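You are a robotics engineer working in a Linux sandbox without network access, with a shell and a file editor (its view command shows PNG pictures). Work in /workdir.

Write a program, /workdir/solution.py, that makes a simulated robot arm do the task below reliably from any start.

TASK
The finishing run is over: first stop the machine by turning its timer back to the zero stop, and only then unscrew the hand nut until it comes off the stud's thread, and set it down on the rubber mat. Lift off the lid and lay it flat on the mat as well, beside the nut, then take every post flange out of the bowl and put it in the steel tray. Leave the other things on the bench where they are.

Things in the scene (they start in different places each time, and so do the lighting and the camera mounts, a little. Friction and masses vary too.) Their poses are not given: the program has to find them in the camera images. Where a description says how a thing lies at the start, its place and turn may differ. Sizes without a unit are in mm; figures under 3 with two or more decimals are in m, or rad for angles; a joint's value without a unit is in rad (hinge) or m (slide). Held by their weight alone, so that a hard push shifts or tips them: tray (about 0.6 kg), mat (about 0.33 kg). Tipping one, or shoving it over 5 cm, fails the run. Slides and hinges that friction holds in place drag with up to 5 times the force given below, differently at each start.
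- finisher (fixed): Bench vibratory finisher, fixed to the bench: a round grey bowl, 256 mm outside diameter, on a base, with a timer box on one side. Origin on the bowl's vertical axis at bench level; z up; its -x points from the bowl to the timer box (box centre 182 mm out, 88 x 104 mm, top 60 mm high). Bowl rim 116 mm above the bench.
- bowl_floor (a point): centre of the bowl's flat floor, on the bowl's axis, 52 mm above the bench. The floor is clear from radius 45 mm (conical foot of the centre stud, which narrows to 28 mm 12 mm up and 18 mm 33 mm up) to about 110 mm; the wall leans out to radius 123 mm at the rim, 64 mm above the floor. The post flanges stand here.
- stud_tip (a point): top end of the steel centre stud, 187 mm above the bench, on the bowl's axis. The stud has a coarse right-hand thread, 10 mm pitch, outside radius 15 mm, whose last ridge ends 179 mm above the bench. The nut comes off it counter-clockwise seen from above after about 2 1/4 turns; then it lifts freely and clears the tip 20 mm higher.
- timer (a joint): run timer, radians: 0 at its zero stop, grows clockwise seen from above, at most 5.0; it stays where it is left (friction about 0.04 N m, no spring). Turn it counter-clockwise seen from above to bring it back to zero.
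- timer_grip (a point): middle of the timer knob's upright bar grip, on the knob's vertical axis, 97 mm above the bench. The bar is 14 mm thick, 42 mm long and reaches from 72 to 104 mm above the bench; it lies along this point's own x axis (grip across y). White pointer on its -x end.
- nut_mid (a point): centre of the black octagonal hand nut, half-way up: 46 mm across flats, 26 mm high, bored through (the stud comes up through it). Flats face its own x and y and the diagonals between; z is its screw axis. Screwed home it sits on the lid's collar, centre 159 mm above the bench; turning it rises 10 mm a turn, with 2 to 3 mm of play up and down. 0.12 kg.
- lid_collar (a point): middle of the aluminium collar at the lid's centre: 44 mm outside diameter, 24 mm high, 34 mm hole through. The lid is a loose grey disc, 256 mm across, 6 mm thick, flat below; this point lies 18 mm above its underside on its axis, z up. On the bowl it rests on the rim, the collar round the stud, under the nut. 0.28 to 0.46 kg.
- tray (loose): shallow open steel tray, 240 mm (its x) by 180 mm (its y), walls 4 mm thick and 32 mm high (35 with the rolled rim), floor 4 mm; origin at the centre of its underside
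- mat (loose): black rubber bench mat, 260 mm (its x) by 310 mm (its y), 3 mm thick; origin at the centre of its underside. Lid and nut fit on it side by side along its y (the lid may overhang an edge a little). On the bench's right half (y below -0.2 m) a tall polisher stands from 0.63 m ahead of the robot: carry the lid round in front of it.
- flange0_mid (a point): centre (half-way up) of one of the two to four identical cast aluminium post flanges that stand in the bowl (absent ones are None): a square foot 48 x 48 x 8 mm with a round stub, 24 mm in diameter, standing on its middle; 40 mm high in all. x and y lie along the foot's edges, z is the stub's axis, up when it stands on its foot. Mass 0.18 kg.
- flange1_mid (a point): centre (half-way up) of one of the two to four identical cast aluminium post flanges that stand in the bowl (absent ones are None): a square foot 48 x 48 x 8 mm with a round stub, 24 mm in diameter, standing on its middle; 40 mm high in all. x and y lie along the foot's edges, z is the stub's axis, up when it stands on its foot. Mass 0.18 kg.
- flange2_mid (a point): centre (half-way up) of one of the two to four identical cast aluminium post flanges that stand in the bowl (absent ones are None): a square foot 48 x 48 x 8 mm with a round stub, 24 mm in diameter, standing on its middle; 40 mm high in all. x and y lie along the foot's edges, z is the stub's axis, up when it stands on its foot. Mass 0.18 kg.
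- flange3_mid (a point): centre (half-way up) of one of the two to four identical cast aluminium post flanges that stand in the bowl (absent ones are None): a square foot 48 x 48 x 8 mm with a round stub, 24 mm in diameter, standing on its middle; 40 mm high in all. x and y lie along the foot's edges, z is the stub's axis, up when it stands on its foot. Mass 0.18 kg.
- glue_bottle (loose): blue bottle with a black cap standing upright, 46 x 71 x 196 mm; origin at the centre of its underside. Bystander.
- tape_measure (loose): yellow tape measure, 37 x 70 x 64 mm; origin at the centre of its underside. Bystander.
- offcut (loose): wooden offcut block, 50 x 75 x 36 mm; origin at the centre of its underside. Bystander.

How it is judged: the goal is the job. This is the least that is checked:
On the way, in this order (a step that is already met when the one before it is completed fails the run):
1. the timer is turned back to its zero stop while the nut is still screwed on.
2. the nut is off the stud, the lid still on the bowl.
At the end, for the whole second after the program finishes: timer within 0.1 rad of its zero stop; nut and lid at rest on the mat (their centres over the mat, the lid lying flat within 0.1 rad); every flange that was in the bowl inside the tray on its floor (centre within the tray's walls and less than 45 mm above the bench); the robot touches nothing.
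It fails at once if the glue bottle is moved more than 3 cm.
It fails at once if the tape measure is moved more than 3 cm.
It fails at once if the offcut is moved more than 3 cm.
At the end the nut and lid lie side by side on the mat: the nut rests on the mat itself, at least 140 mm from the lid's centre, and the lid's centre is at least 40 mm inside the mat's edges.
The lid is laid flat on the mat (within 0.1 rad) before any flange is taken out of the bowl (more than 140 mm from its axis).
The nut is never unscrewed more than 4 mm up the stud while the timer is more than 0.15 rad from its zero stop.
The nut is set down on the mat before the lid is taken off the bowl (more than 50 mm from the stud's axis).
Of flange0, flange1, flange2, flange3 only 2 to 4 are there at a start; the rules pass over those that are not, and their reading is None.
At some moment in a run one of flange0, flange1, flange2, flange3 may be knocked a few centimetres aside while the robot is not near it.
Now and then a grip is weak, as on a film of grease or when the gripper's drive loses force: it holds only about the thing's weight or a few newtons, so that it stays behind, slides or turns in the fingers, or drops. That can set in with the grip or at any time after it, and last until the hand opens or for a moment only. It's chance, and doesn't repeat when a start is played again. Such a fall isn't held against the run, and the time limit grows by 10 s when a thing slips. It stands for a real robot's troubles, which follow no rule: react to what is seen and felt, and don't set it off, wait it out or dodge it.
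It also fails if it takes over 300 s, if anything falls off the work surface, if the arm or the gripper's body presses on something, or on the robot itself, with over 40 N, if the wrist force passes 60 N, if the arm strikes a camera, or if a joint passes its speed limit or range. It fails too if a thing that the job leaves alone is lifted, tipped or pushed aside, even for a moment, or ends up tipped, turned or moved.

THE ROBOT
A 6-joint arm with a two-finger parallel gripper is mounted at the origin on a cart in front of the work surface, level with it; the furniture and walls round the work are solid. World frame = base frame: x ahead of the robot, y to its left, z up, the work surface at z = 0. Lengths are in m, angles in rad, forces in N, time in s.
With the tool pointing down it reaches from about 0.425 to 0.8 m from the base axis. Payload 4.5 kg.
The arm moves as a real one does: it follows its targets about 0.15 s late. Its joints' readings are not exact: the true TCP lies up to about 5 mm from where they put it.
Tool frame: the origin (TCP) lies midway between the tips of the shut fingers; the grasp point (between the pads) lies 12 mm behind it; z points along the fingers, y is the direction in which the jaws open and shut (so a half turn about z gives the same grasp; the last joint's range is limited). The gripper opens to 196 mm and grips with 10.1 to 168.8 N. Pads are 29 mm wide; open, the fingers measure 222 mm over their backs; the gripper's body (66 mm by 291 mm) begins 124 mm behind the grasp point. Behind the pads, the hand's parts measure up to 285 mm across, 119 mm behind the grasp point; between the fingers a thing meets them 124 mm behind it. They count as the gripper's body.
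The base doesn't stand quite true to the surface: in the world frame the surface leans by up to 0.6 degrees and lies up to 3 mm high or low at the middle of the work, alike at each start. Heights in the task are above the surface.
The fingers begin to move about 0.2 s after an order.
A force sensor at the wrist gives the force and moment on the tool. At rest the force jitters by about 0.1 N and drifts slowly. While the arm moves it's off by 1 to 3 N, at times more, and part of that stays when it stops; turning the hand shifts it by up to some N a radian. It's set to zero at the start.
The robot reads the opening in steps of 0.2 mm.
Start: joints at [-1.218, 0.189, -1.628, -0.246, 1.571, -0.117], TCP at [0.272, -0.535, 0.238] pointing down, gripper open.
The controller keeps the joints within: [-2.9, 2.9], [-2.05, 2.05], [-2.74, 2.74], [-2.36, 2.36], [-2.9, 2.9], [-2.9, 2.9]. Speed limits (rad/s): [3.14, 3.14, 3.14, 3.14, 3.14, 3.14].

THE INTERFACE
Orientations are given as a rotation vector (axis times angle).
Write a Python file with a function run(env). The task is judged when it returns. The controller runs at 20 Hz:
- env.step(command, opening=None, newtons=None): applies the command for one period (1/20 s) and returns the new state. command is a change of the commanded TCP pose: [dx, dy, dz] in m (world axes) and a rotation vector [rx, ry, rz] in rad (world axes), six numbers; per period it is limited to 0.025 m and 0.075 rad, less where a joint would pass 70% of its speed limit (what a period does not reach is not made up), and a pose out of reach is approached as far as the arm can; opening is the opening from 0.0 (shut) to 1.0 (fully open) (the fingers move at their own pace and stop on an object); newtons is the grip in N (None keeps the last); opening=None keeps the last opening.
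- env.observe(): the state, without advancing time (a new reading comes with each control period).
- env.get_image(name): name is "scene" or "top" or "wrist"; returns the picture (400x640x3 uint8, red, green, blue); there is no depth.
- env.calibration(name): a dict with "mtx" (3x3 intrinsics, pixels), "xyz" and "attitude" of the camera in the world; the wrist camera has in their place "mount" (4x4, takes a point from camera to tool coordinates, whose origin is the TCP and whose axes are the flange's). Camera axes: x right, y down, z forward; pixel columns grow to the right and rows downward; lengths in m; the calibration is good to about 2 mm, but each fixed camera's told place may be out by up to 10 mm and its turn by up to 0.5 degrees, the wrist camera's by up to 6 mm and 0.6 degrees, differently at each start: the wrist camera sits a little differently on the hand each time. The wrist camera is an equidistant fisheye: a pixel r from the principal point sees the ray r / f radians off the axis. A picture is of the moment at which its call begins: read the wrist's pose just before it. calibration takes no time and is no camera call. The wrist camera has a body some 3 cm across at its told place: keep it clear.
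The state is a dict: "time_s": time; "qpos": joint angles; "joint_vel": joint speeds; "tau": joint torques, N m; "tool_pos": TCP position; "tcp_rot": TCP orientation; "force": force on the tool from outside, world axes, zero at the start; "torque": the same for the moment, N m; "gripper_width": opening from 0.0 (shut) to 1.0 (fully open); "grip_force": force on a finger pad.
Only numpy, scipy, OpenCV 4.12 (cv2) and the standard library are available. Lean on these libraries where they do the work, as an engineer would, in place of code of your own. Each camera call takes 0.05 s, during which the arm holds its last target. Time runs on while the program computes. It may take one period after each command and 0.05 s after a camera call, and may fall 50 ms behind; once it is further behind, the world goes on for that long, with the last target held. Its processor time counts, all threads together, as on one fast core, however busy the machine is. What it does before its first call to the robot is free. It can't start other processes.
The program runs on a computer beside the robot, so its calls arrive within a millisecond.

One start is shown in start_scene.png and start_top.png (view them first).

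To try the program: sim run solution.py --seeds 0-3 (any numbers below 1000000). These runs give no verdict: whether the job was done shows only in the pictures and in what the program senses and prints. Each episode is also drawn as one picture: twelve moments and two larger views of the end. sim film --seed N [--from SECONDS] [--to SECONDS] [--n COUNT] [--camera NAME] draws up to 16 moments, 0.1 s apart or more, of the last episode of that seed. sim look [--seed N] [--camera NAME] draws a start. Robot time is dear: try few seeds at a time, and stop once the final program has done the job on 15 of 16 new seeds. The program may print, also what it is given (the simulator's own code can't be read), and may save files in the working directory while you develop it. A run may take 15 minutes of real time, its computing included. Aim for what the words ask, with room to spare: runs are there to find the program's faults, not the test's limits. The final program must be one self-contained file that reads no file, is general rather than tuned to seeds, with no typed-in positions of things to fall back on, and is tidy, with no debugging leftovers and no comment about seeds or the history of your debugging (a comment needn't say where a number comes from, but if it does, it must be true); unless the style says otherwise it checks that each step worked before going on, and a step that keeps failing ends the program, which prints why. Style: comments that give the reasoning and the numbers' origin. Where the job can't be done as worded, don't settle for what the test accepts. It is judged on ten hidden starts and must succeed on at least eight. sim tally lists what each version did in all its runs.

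View /workdir/start_scene.png

View /workdir/start_top.png

```bash
cd /workdir; ls -la; sim --help; sim run --help; sim look --help; sim film --help; nproc; python3 -c "import cv2,scipy,numpy;print(cv2.__version__,scipy.__version__,numpy.__version__)"; python3 -c "import matplotlib"
```

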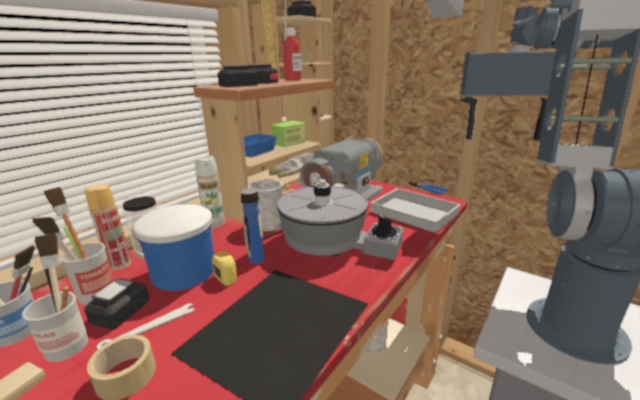

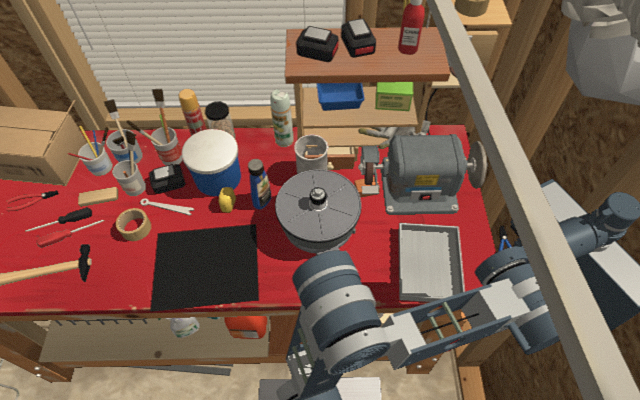

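```text
total 796
drwxr-xr-x  3 agent agent   4096 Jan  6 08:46 .
drwxr-xr-x 23 root  root    4096 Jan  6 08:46 ..
drwxr-xr-x  2 agent agent   4096 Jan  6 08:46 pics
-rw-r--r--  1 agent agent 338438 Jan  1  1970 start_scene.png
-rw-r--r--  1 agent agent 461364 Jan  1  1970 start_top.png
usage: sim [-h] {run,look,film,tally} ...

positional arguments:
  {run,look,film,tally}

options:
  -h, --help            show this help message and exit
usage: sim run [-h] [--seeds SEEDS] [--film] program

positional arguments:
  program

options:
  -h, --help     show this help message and exit
  --seeds SEEDS
  --film
usage: sim look [-h] [--seed SEED] [--camera CAMERA]

options:
  -h, --help       show this help message and exit
  --seed SEED
  --camera CAMERA
usage: sim film [-h] [--seed SEED] [--from START] [--to STOP] [--n N]
                [--camera CAMERA]

options:
  -h, --help       show this help message and exit
  --seed SEED
  --from START
  --to STOP
  --n N
  --camera CAMERA
4
4.12.0 1.16.1 2.3.5
Traceback (most recent call last):
  File "<string>", line 1, in <module>
    import matplotlib
ModuleNotFoundError: No module named 'matplotlib'
```

```bash
cd /workdir; for s in 1 2 3 4 5 6; do sim look --seed $s --camera top; done; sim look --seed 1 --camera wrist; sim look --seed 1; ls pics; sim tally
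```

```text
picture: /workdir/pics/look_1.png
picture: /workdir/pics/look_2.png
picture: /workdir/pics/look_3.png
picture: /workdir/pics/look_4.png
picture: /workdir/pics/look_5.png
picture: /workdir/pics/look_6.png
picture: /workdir/pics/look_7.png
picture: /workdir/pics/look_8.png
look_1.png
look_2.png
look_3.png
look_4.png
look_5.png
look_6.png
look_7.png
look_8.png
no runs yet
```

```bash
cd /workdir; python3 -c "
import cv2,numpy as np
im=[cv2.imread(f'pics/look_{i}.png') for i in range(1,9)]
print([i.shape for i in im])
cv2.imwrite('m.png',np.vstack([np.hstack(im[i:i+2]) for i in range(0,8,2)]))"
```

View /workdir/m.png

```text
[(400, 640, 3), (400, 640, 3), (400, 640, 3), (400, 640, 3), (400, 640, 3), (400, 640, 3), (400, 640, 3), (400, 640, 3)]
```

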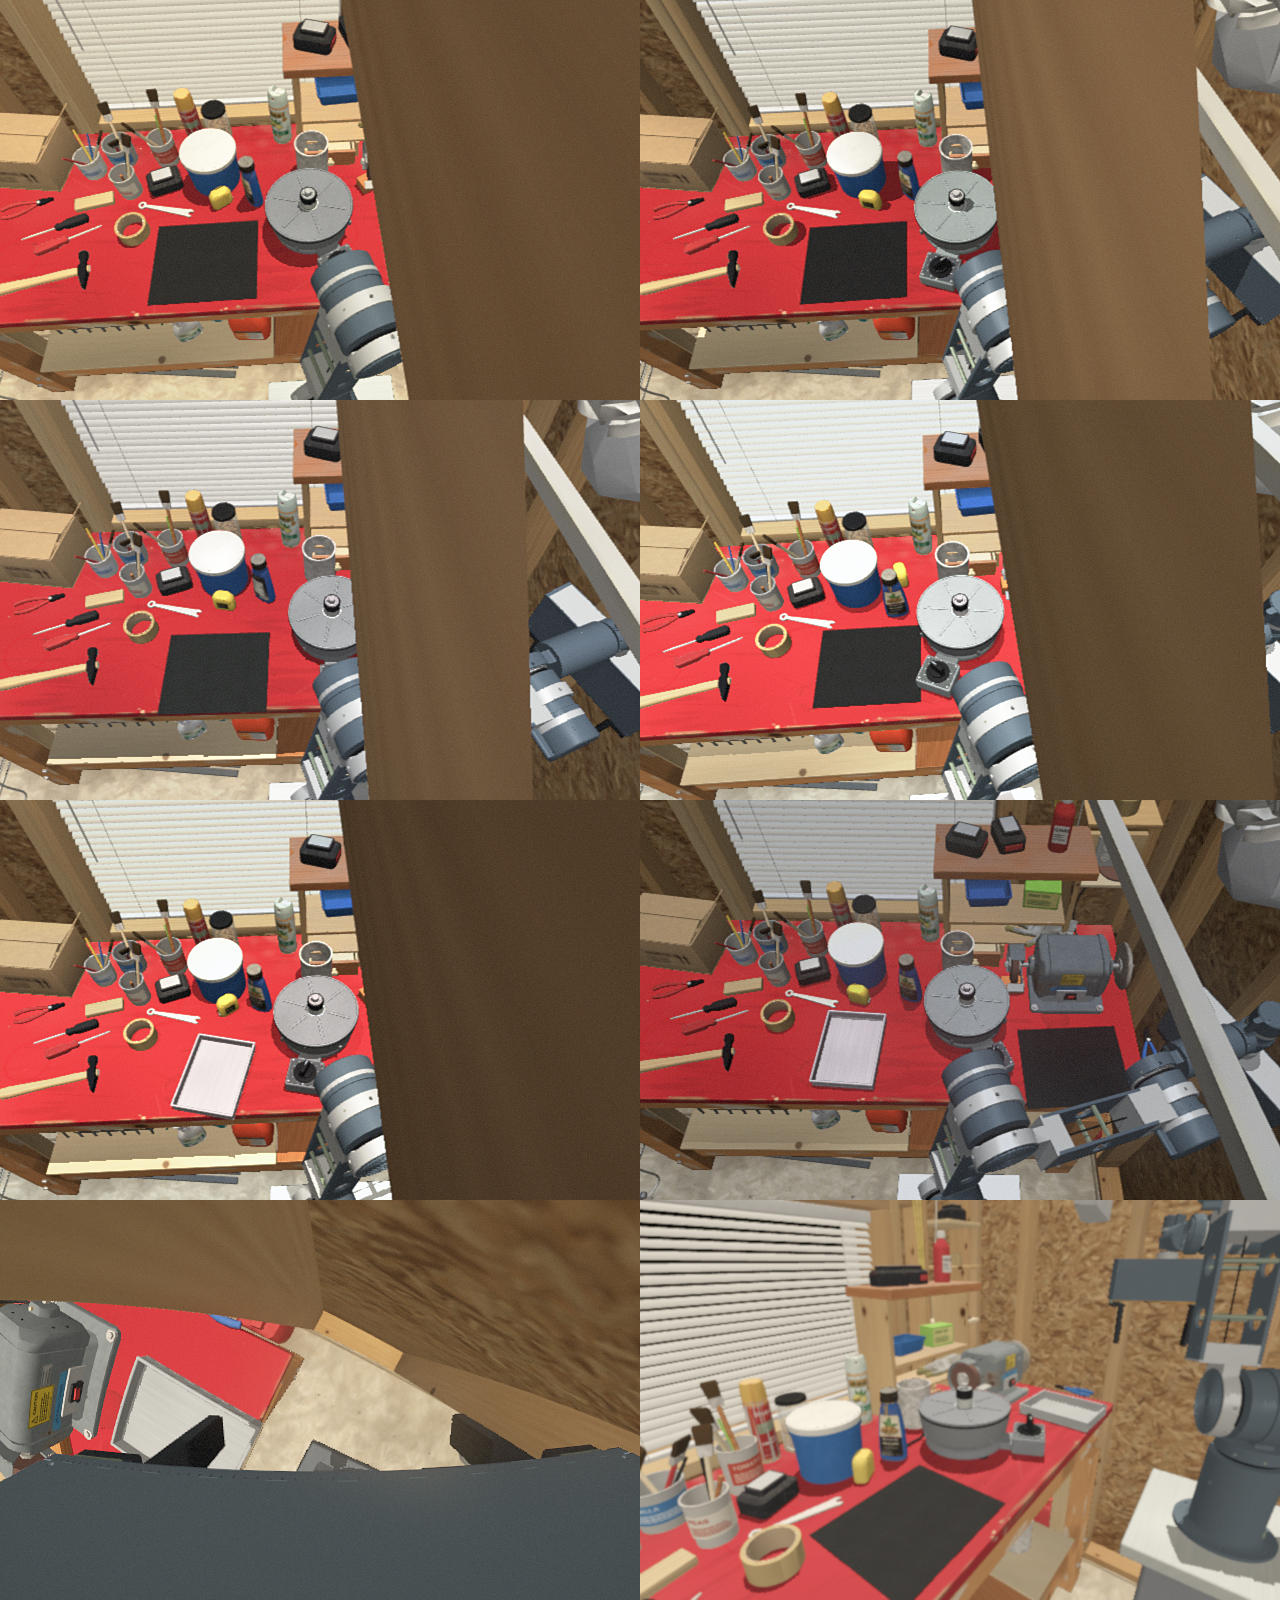

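```bash
cd /workdir; mkdir -p d; cat > p0.py <<'E'
import numpy as np, cv2
def run(env):
    np.set_printoptions(precision=4,suppress=True)
    print(env.observe())
    for n in ('scene','top','wrist'):
        print(n,env.calibration(n))
E
sim run p0.py --seeds 1-2
```

```text
seed 1: ran (1.3 s)
  peaks (forces smoothed over 0.04 s; joint_speed as a share of its limit): {'wrist_N': 0.06, 'joint_speed': 0.0}
  printed:
    {'time_s': 0.0, 'qpos': array([-1.218 ,  0.1889, -1.628 , -0.2456,  1.5708, -0.117 ]), 'joint_vel': array([-0.0002, -0.0004, -0.0004, -0.0002,  0.0014,  0.0011]), 'tau': array([  0.3963, -43.0028,  31.3816,  -8.2594,   0.0741,   0.0509]), 'tool_pos': array([ 0.2716, -0.5349,  0.2384]), 'tcp_rot': array([-2.6772,  1.6433,  0.0006]), 'force': array([0., 0., 0.]), 'torque': array([0.0115, 0.0076, 0.0043]), 'grip_force': 0.0, 'gripper_width': 1.0001984732824427}
    scene {'mtx': array([[341.5743,   0.    , 323.1735],
           [  0.    , 341.5743, 199.2086],
           [  0.    ,   0.    ,   1.    ]]), 'xyz': array([0.0926, 0.7365, 0.4826]), 'attitude': array([-0.7488,  2.2221, -1.5035])}
    top {'mtx': array([[475.3728,   0.    , 325.8602],
           [  0.    , 475.3728, 204.6341],
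           [  0.    ,   0.    ,   1.    ]]), 'xyz': array([-0.1423,  0.028 ,  1.2754]), 'attitude': array([-1.8431,  1.9589, -0.5653])}
    wrist {'mtx': array([[309.7069,   0.    , 324.8747],
           [  0.    , 309.7069, 199.1954],
           [  0.    ,   0.    ,   1.    ]]), 'mount': array([[ 0.    , -0.9759, -0.218 ,  0.079 ],
           [ 1.    ,  0.0002, -0.001 , -0.0154],
           [ 0.001 , -0.218 ,  0.9759, -0.246 ],
           [ 0.    ,  0.    ,  0.    ,  1.    ]])}
seed 2: ran (1.3 s)
  peaks (forces smoothed over 0.04 s; joint_speed as a share of its limit): {'wrist_N': 0.06, 'joint_speed': 0.0}
  printed:
    {'time_s': 0.0, 'qpos': array([-1.218 ,  0.1889, -1.628 , -0.2456,  1.5708, -0.117 ]), 'joint_vel': array([-0.0004, -0.0012,  0.0014,  0.0003,  0.0007, -0.0009]), 'tau': array([  0.3846, -43.051 ,  31.3524,  -8.2687,   0.0186,  -0.0395]), 'tool_pos': array([ 0.2716, -0.5349,  0.2384]), 'tcp_rot': array([-2.6772,  1.6433,  0.0006]), 'force': array([0., 0., 0.]), 'torque': array([-0.0002,  0.0017,  0.0013]), 'grip_force': 0.0, 'gripper_width': 1.0001984732824427}
    scene {'mtx': array([[341.5743,   0.    , 323.1735],
           [  0.    , 341.5743, 199.2086],
           [  0.    ,   0.    ,   1.    ]]), 'xyz': array([0.0688, 0.72  , 0.4887]), 'attitude': array([-0.7435,  2.2384, -1.5079])}
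    top {'mtx': array([[475.3728,   0.    , 325.8602],
           [  0.    , 475.3728, 204.6341],
           [  0.    ,   0.    ,   1.    ]]), 'xyz': array([-0.1524,  0.0188,  1.3088]), 'attitude': array([-1.8443,  1.9402, -0.5694])}
    wrist {'mtx': array([[309.7069,   0.    , 324.8747],
           [  0.    , 309.7069, 199.1954],
           [  0.    ,   0.    ,   1.    ]]), 'mount': array([[ 0.    , -0.9759, -0.218 ,  0.079 ],
           [ 1.    ,  0.0002, -0.001 , -0.0154],
           [ 0.001 , -0.218 ,  0.9759, -0.246 ],
           [ 0.    ,  0.    ,  0.    ,  1.    ]])}
2 run
```

```bash
cd /workdir; cat > p1.py <<'E'
import numpy as np, cv2, pickle, time
from scipy.spatial.transform import Rotation as Ro
def down(yaw): return Ro.from_euler('z',yaw)*Ro.from_euler('x',np.pi)
def run(env):
    np.set_printoptions(precision=4,suppress=True)
    s=env.observe(); P=s['tool_pos'].copy(); R=Ro.from_rotvec(s['tcp_rot']); log=[]; shots=[]
    def go(p,yaw,op=None):
        nonlocal P,R
        p=np.array(p); rv=(down(yaw)*R.inv()).as_rotvec(); d=p-P
        n=int(max(np.linalg.norm(d)/0.012,np.linalg.norm(rv)/0.045,5)*1.5)
        u=np.linspace(0,1,n+1); u=np.diff(u*u*(3-2*u))
        for k in u: log.append(env.step(np.r_[d*k,rv*k],op))
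        P=p;R=down(yaw)
        for k in range(10): log.append(env.step(np.zeros(6)))
        s=env.observe(); print(s['time_s'],s['tool_pos']-P,(Ro.from_rotvec(s['tcp_rot'])*R.inv()).as_rotvec(),s['qpos'],s['force'])
        shots.append((s,env.get_image('wrist')))
    go([.33,-.45,.33],-.9)
    go([.45,-.3,.33],-.3,0.)
    top=env.get_image('top')
    go([.48,0,.33],0)
    go([.45,.3,.33],.3)
    go([.55,0,.25],0,.3)
    go([.55,0,.25],1.4)
    go([.55,0,.25],0,1)
    go([.55,0,.25],-1.4)
    go([.45,0,.23],0)
    cal={n:env.calibration(n) for n in ('scene','top','wrist')}
    pickle.dump((cal,shots,log,top),open('d/a%d.pk'%(abs(cal['top']['xyz'][0])*1e5),'wb'))
E
sim run p1.py --seeds 1; sim run p1.py --seeds 6 | head -3; ls d pics
```

```text
seed 1: ran (23.25 s)
  peaks (forces smoothed over 0.04 s; joint_speed as a share of its limit): {'wrist_N': 1.99, 'joint_speed': 0.29}
  printed:
    1.35 [-0.0001 -0.0002 -0.0001] [-0.0001 -0.     -0.0003] [-1.0642  0.0502 -1.4897  0.0308  1.5708 -0.1639] [0.2904 0.1347 0.1488]
    3.1 [-0.0001 -0.0002  0.0001] [-0.0003 -0.0003 -0.0003] [-0.7184  0.0034 -1.5375  0.0295  1.5708 -0.4181] [0.2464 1.079  0.0322]
    5.55 [-0.0001 -0.0001  0.    ] [ 0.0003 -0.0001 -0.0002] [-0.1469 -0.1612 -1.6866  0.0453  1.5711 -0.1467] [0.5177 1.4247 0.1654]
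    7.95 [ 0.0001 -0.0002  0.0002] [ 0.0001 -0.0005 -0.0002] [ 0.4577  0.0031 -1.5378  0.0294  1.5706  0.1579] [0.6336 1.5242 0.0566]
    10.5 [ 0.     -0.0001  0.0002] [-0.0002 -0.0005  0.0002] [-0.1277  0.0492 -1.7499 -0.2287  1.5706 -0.1279] [0.6945 1.2819 0.0754]
    13.35 [ 0.0001 -0.0001  0.0002] [ 0.0004 -0.0004  0.    ] [-0.1282  0.0495 -1.7493 -0.2283  1.5712 -1.5282] [-0.4911  2.3471  0.1185]
    16.2 [ 0.0002 -0.0001  0.0002] [ 0.0004 -0.0005 -0.0002] [-0.1282  0.0495 -1.7493 -0.2284  1.5713 -0.128 ] [ 0.1048  1.334  -0.1167]
    19.05 [-0.0001 -0.0001 -0.    ] [-0.0004  0.0001  0.    ] [-0.1277  0.0495 -1.7497 -0.2283  1.5703  1.2723] [-0.0121 -0.0635 -0.1929]
    21.9 [ 0.     -0.0002  0.0001] [-0.0005 -0.0003 -0.    ] [-0.1565 -0.2144 -2.0529 -0.2682  1.5703 -0.1565] [0.6965 1.4854 0.2069]
seed 1 drawn, picture: /workdir/pics/film_3_1.png
1 run
seed 6: ran (23.25 s)
  peaks (forces smoothed over 0.04 s; joint_speed as a share of its limit): {'wrist_N': 1.99, 'joint_speed': 0.29}
  printed:
d:
a14232.pk
a15747.pk

pics:
film_3_1.png
film_4_6.png
look_1.png
look_2.png
look_3.png
look_4.png
look_5.png
look_6.png
look_7.png
look_8.png
```

```bash
cd /workdir; python3 -c "
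import cv2,numpy as np,pickle
for f,o in (('a14232','m'),('a15747','m2')):
  cal,shots,log,top=pickle.load(open(f'd/{f}.pk','rb'))
  im=[s[1] for s in shots]+[top]
  cv2.imwrite(o+'.png',np.vstack([np.hstack(im[i:i+2]) for i in range(0,10,2)])[...,::-1])"
```

View /workdir/m.png

View /workdir/m2.png

View /workdir/pics/film_3_1.png

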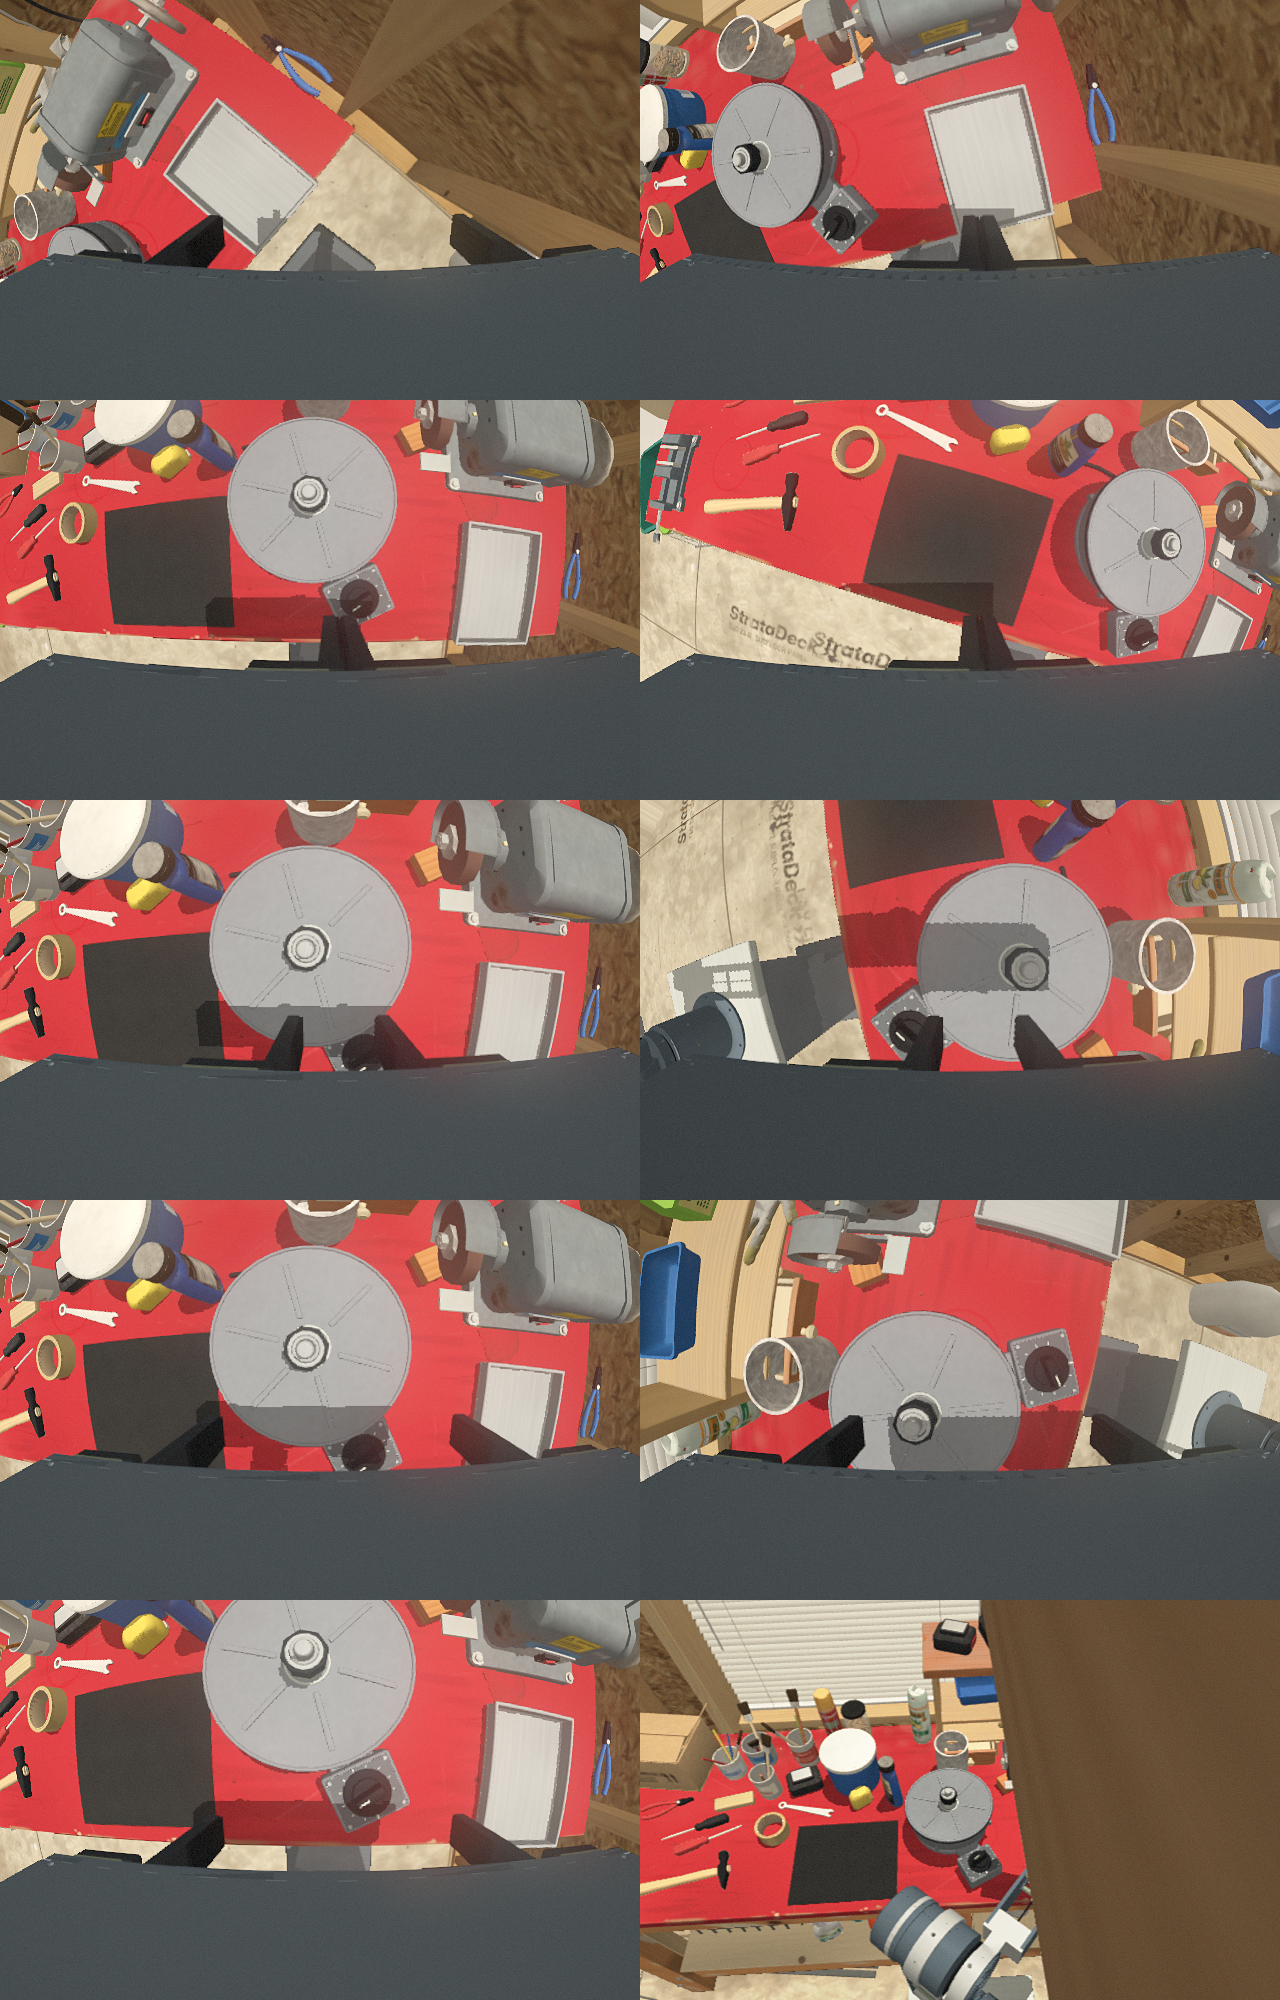

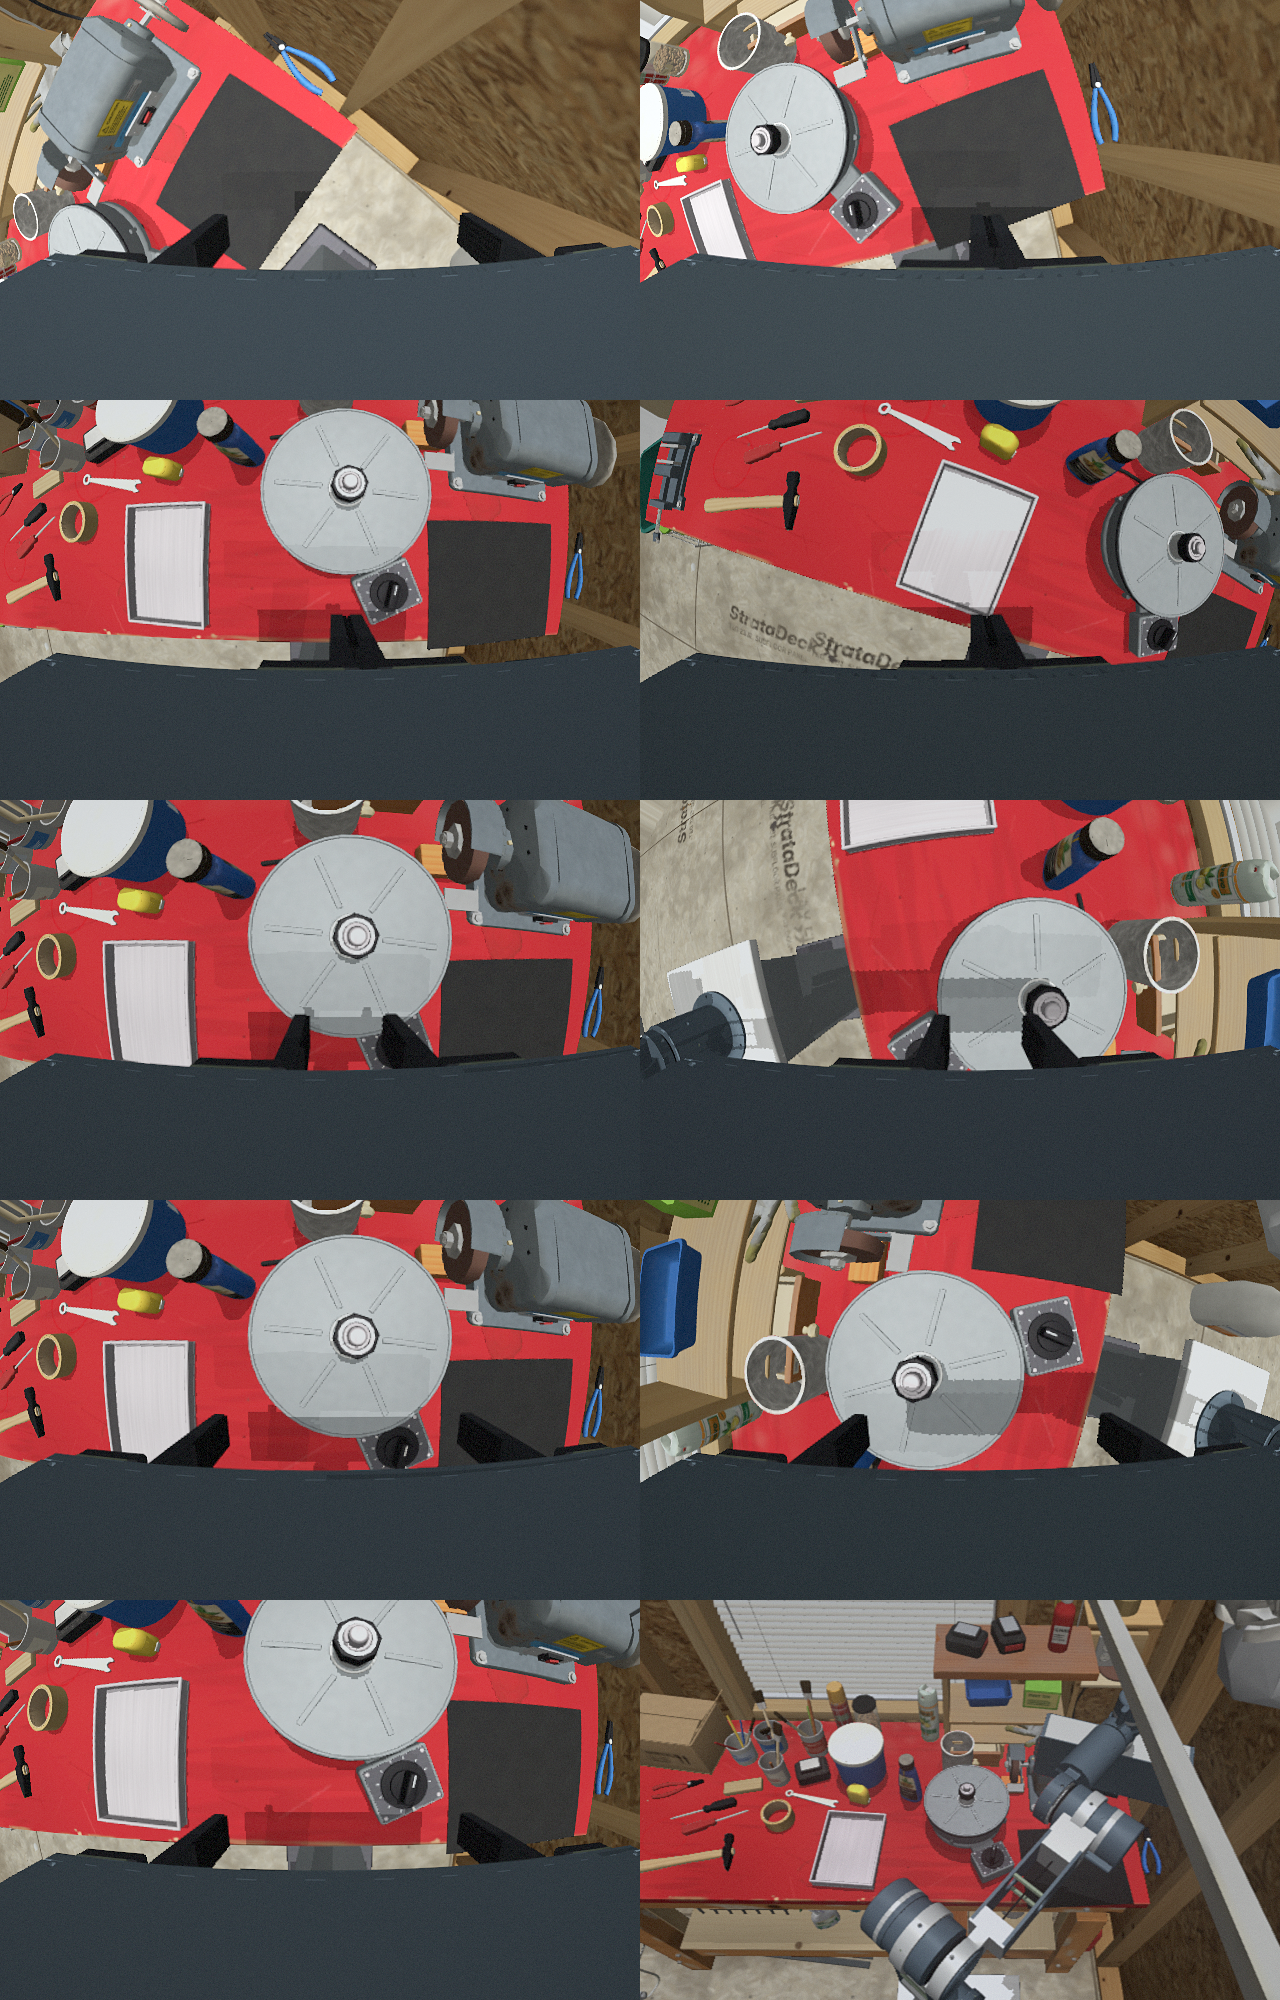

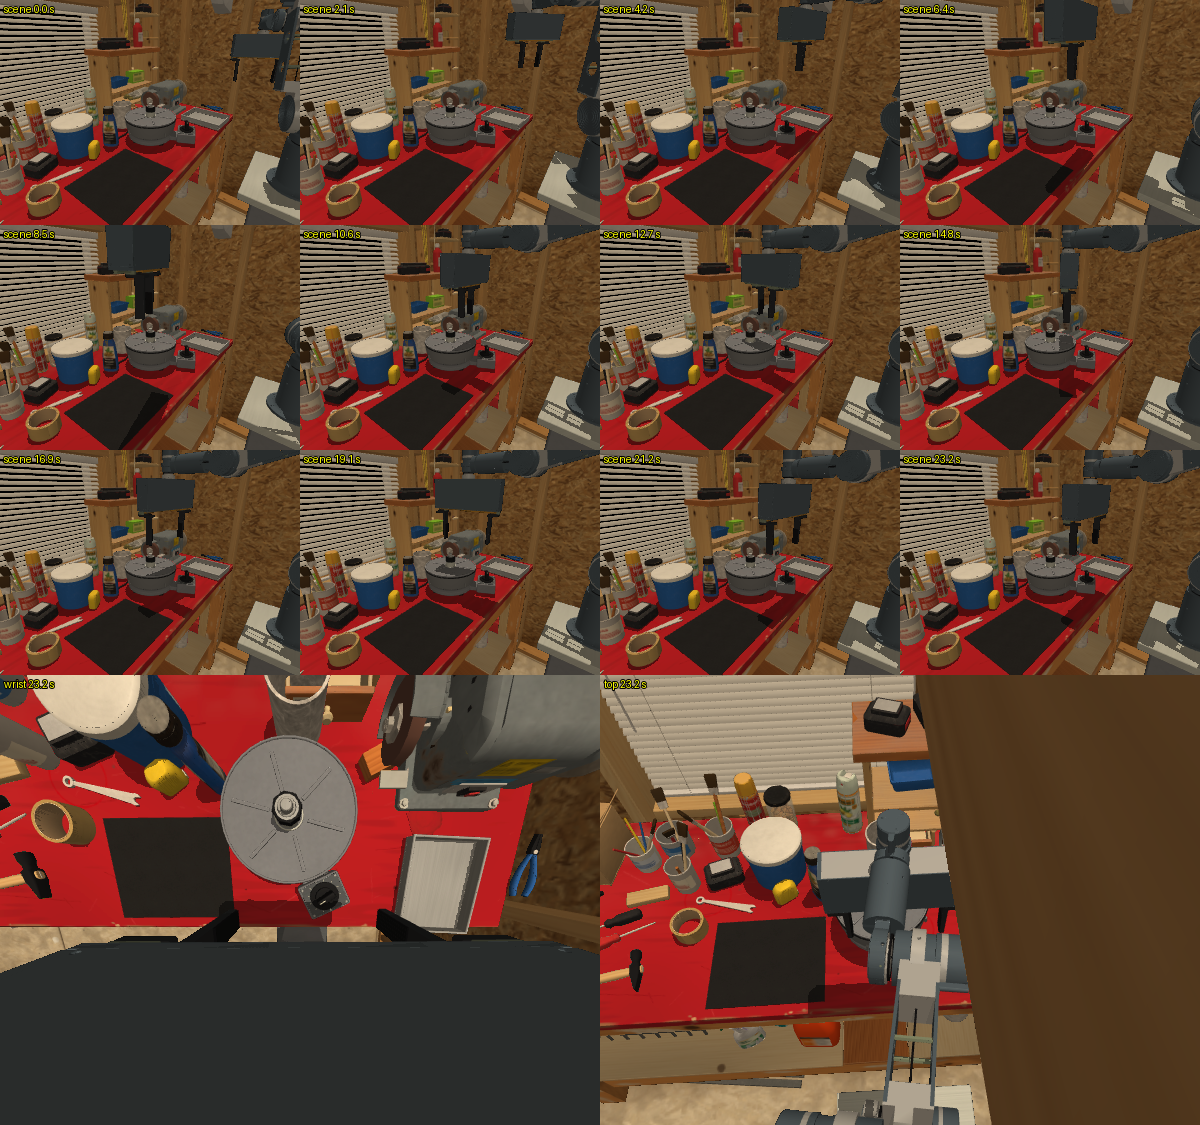

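```bash
cd /workdir; cat > v.py <<'E'
import cv2,numpy as np,pickle
from scipy.spatial.transform import Rotation as Ro
def T(s):
    t=np.eye(4);t[:3,:3]=Ro.from_rotvec(s['tcp_rot']).as_matrix();t[:3,3]=s['tool_pos'];return t
def proj(K,C,P):
    q=(P-C[:3,3])@C[:3,:3]; r=np.hypot(q[...,0],q[...,1])+1e-12; a=np.arctan2(r,q[...,2])/r
    return np.stack([K[0,2]+K[0,0]*a*q[...,0],K[1,2]+K[1,1]*a*q[...,1]],-1)
def ortho(K,C,im,c,z,h,res,grid=.05):
    xs=np.arange(c[0]+h[0],c[0]-h[0],-res);ys=np.arange(c[1]+h[1],c[1]-h[1],-res)
    X,Y=np.meshgrid(xs,ys,indexing='ij');uv=proj(K,C,np.stack([X,Y,X*0+z],-1)).astype('f4')
    o=cv2.remap(im,uv[...,0],uv[...,1],cv2.INTER_CUBIC)[...,::-1].copy()
    if grid:
      for x in np.arange(0,1.1,grid):
        i=int((xs[0]-x)/res); cv2.putText(o,'%.2f'%x,(0,i),0,.35,(0,255,0))
        for y in np.arange(-.7,.7,grid):
            j=int((ys[0]-y)/res); cv2.circle(o,(j,i),1,(0,255,0),-1); cv2.putText(o,'%.2f'%y,(j-12,10),0,.35,(0,255,0))
    return o
E
python3 -c "
from v import *
o=[];o2=[]
for f in ('a14232','a15747'):
  cal,shots,log,top=pickle.load(open(f'd/{f}.pk','rb'));K=cal['wrist']['mtx'];M=cal['wrist']['mount'];print(M)
  s,im=shots[2]; o.append(ortho(K,T(s)@M,im,(.6,0),0,(.3,.65),.001))
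  r=[]
  for i,c,z in ((4,(.63,.0),.172),(5,(.63,0),.172),(8,(.46,-.06),.104),(7,(.46,-.06),.104)):
    s,im=shots[i]; r.append(ortho(K,T(s)@M,im,c,z,(.07,.07),.0004,.02)[:350,:350])
  o2.append(np.hstack(r))
cv2.imwrite('m.png',np.vstack(o));cv2.imwrite('m2.png',np.vstack(o2))
"
```

View /workdir/m.png

View /workdir/m2.png

```text
[[ 7.07118983e-06 -9.75944107e-01 -2.18020868e-01  7.90280478e-02]
 [ 9.99999502e-01  2.24558335e-04 -9.72774759e-04 -1.53636907e-02]
 [ 9.98332197e-04 -2.18020753e-01  9.75943623e-01 -2.45994198e-01]
 [ 0.00000000e+00  0.00000000e+00  0.00000000e+00  1.00000000e+00]]
[[ 7.07118983e-06 -9.75944107e-01 -2.18020868e-01  7.90275395e-02]
 [ 9.99999502e-01  2.24558335e-04 -9.72774759e-04 -1.53642392e-02]
 [ 9.98332197e-04 -2.18020753e-01  9.75943623e-01 -2.45993751e-01]
 [ 0.00000000e+00  0.00000000e+00  0.00000000e+00  1.00000000e+00]]
```

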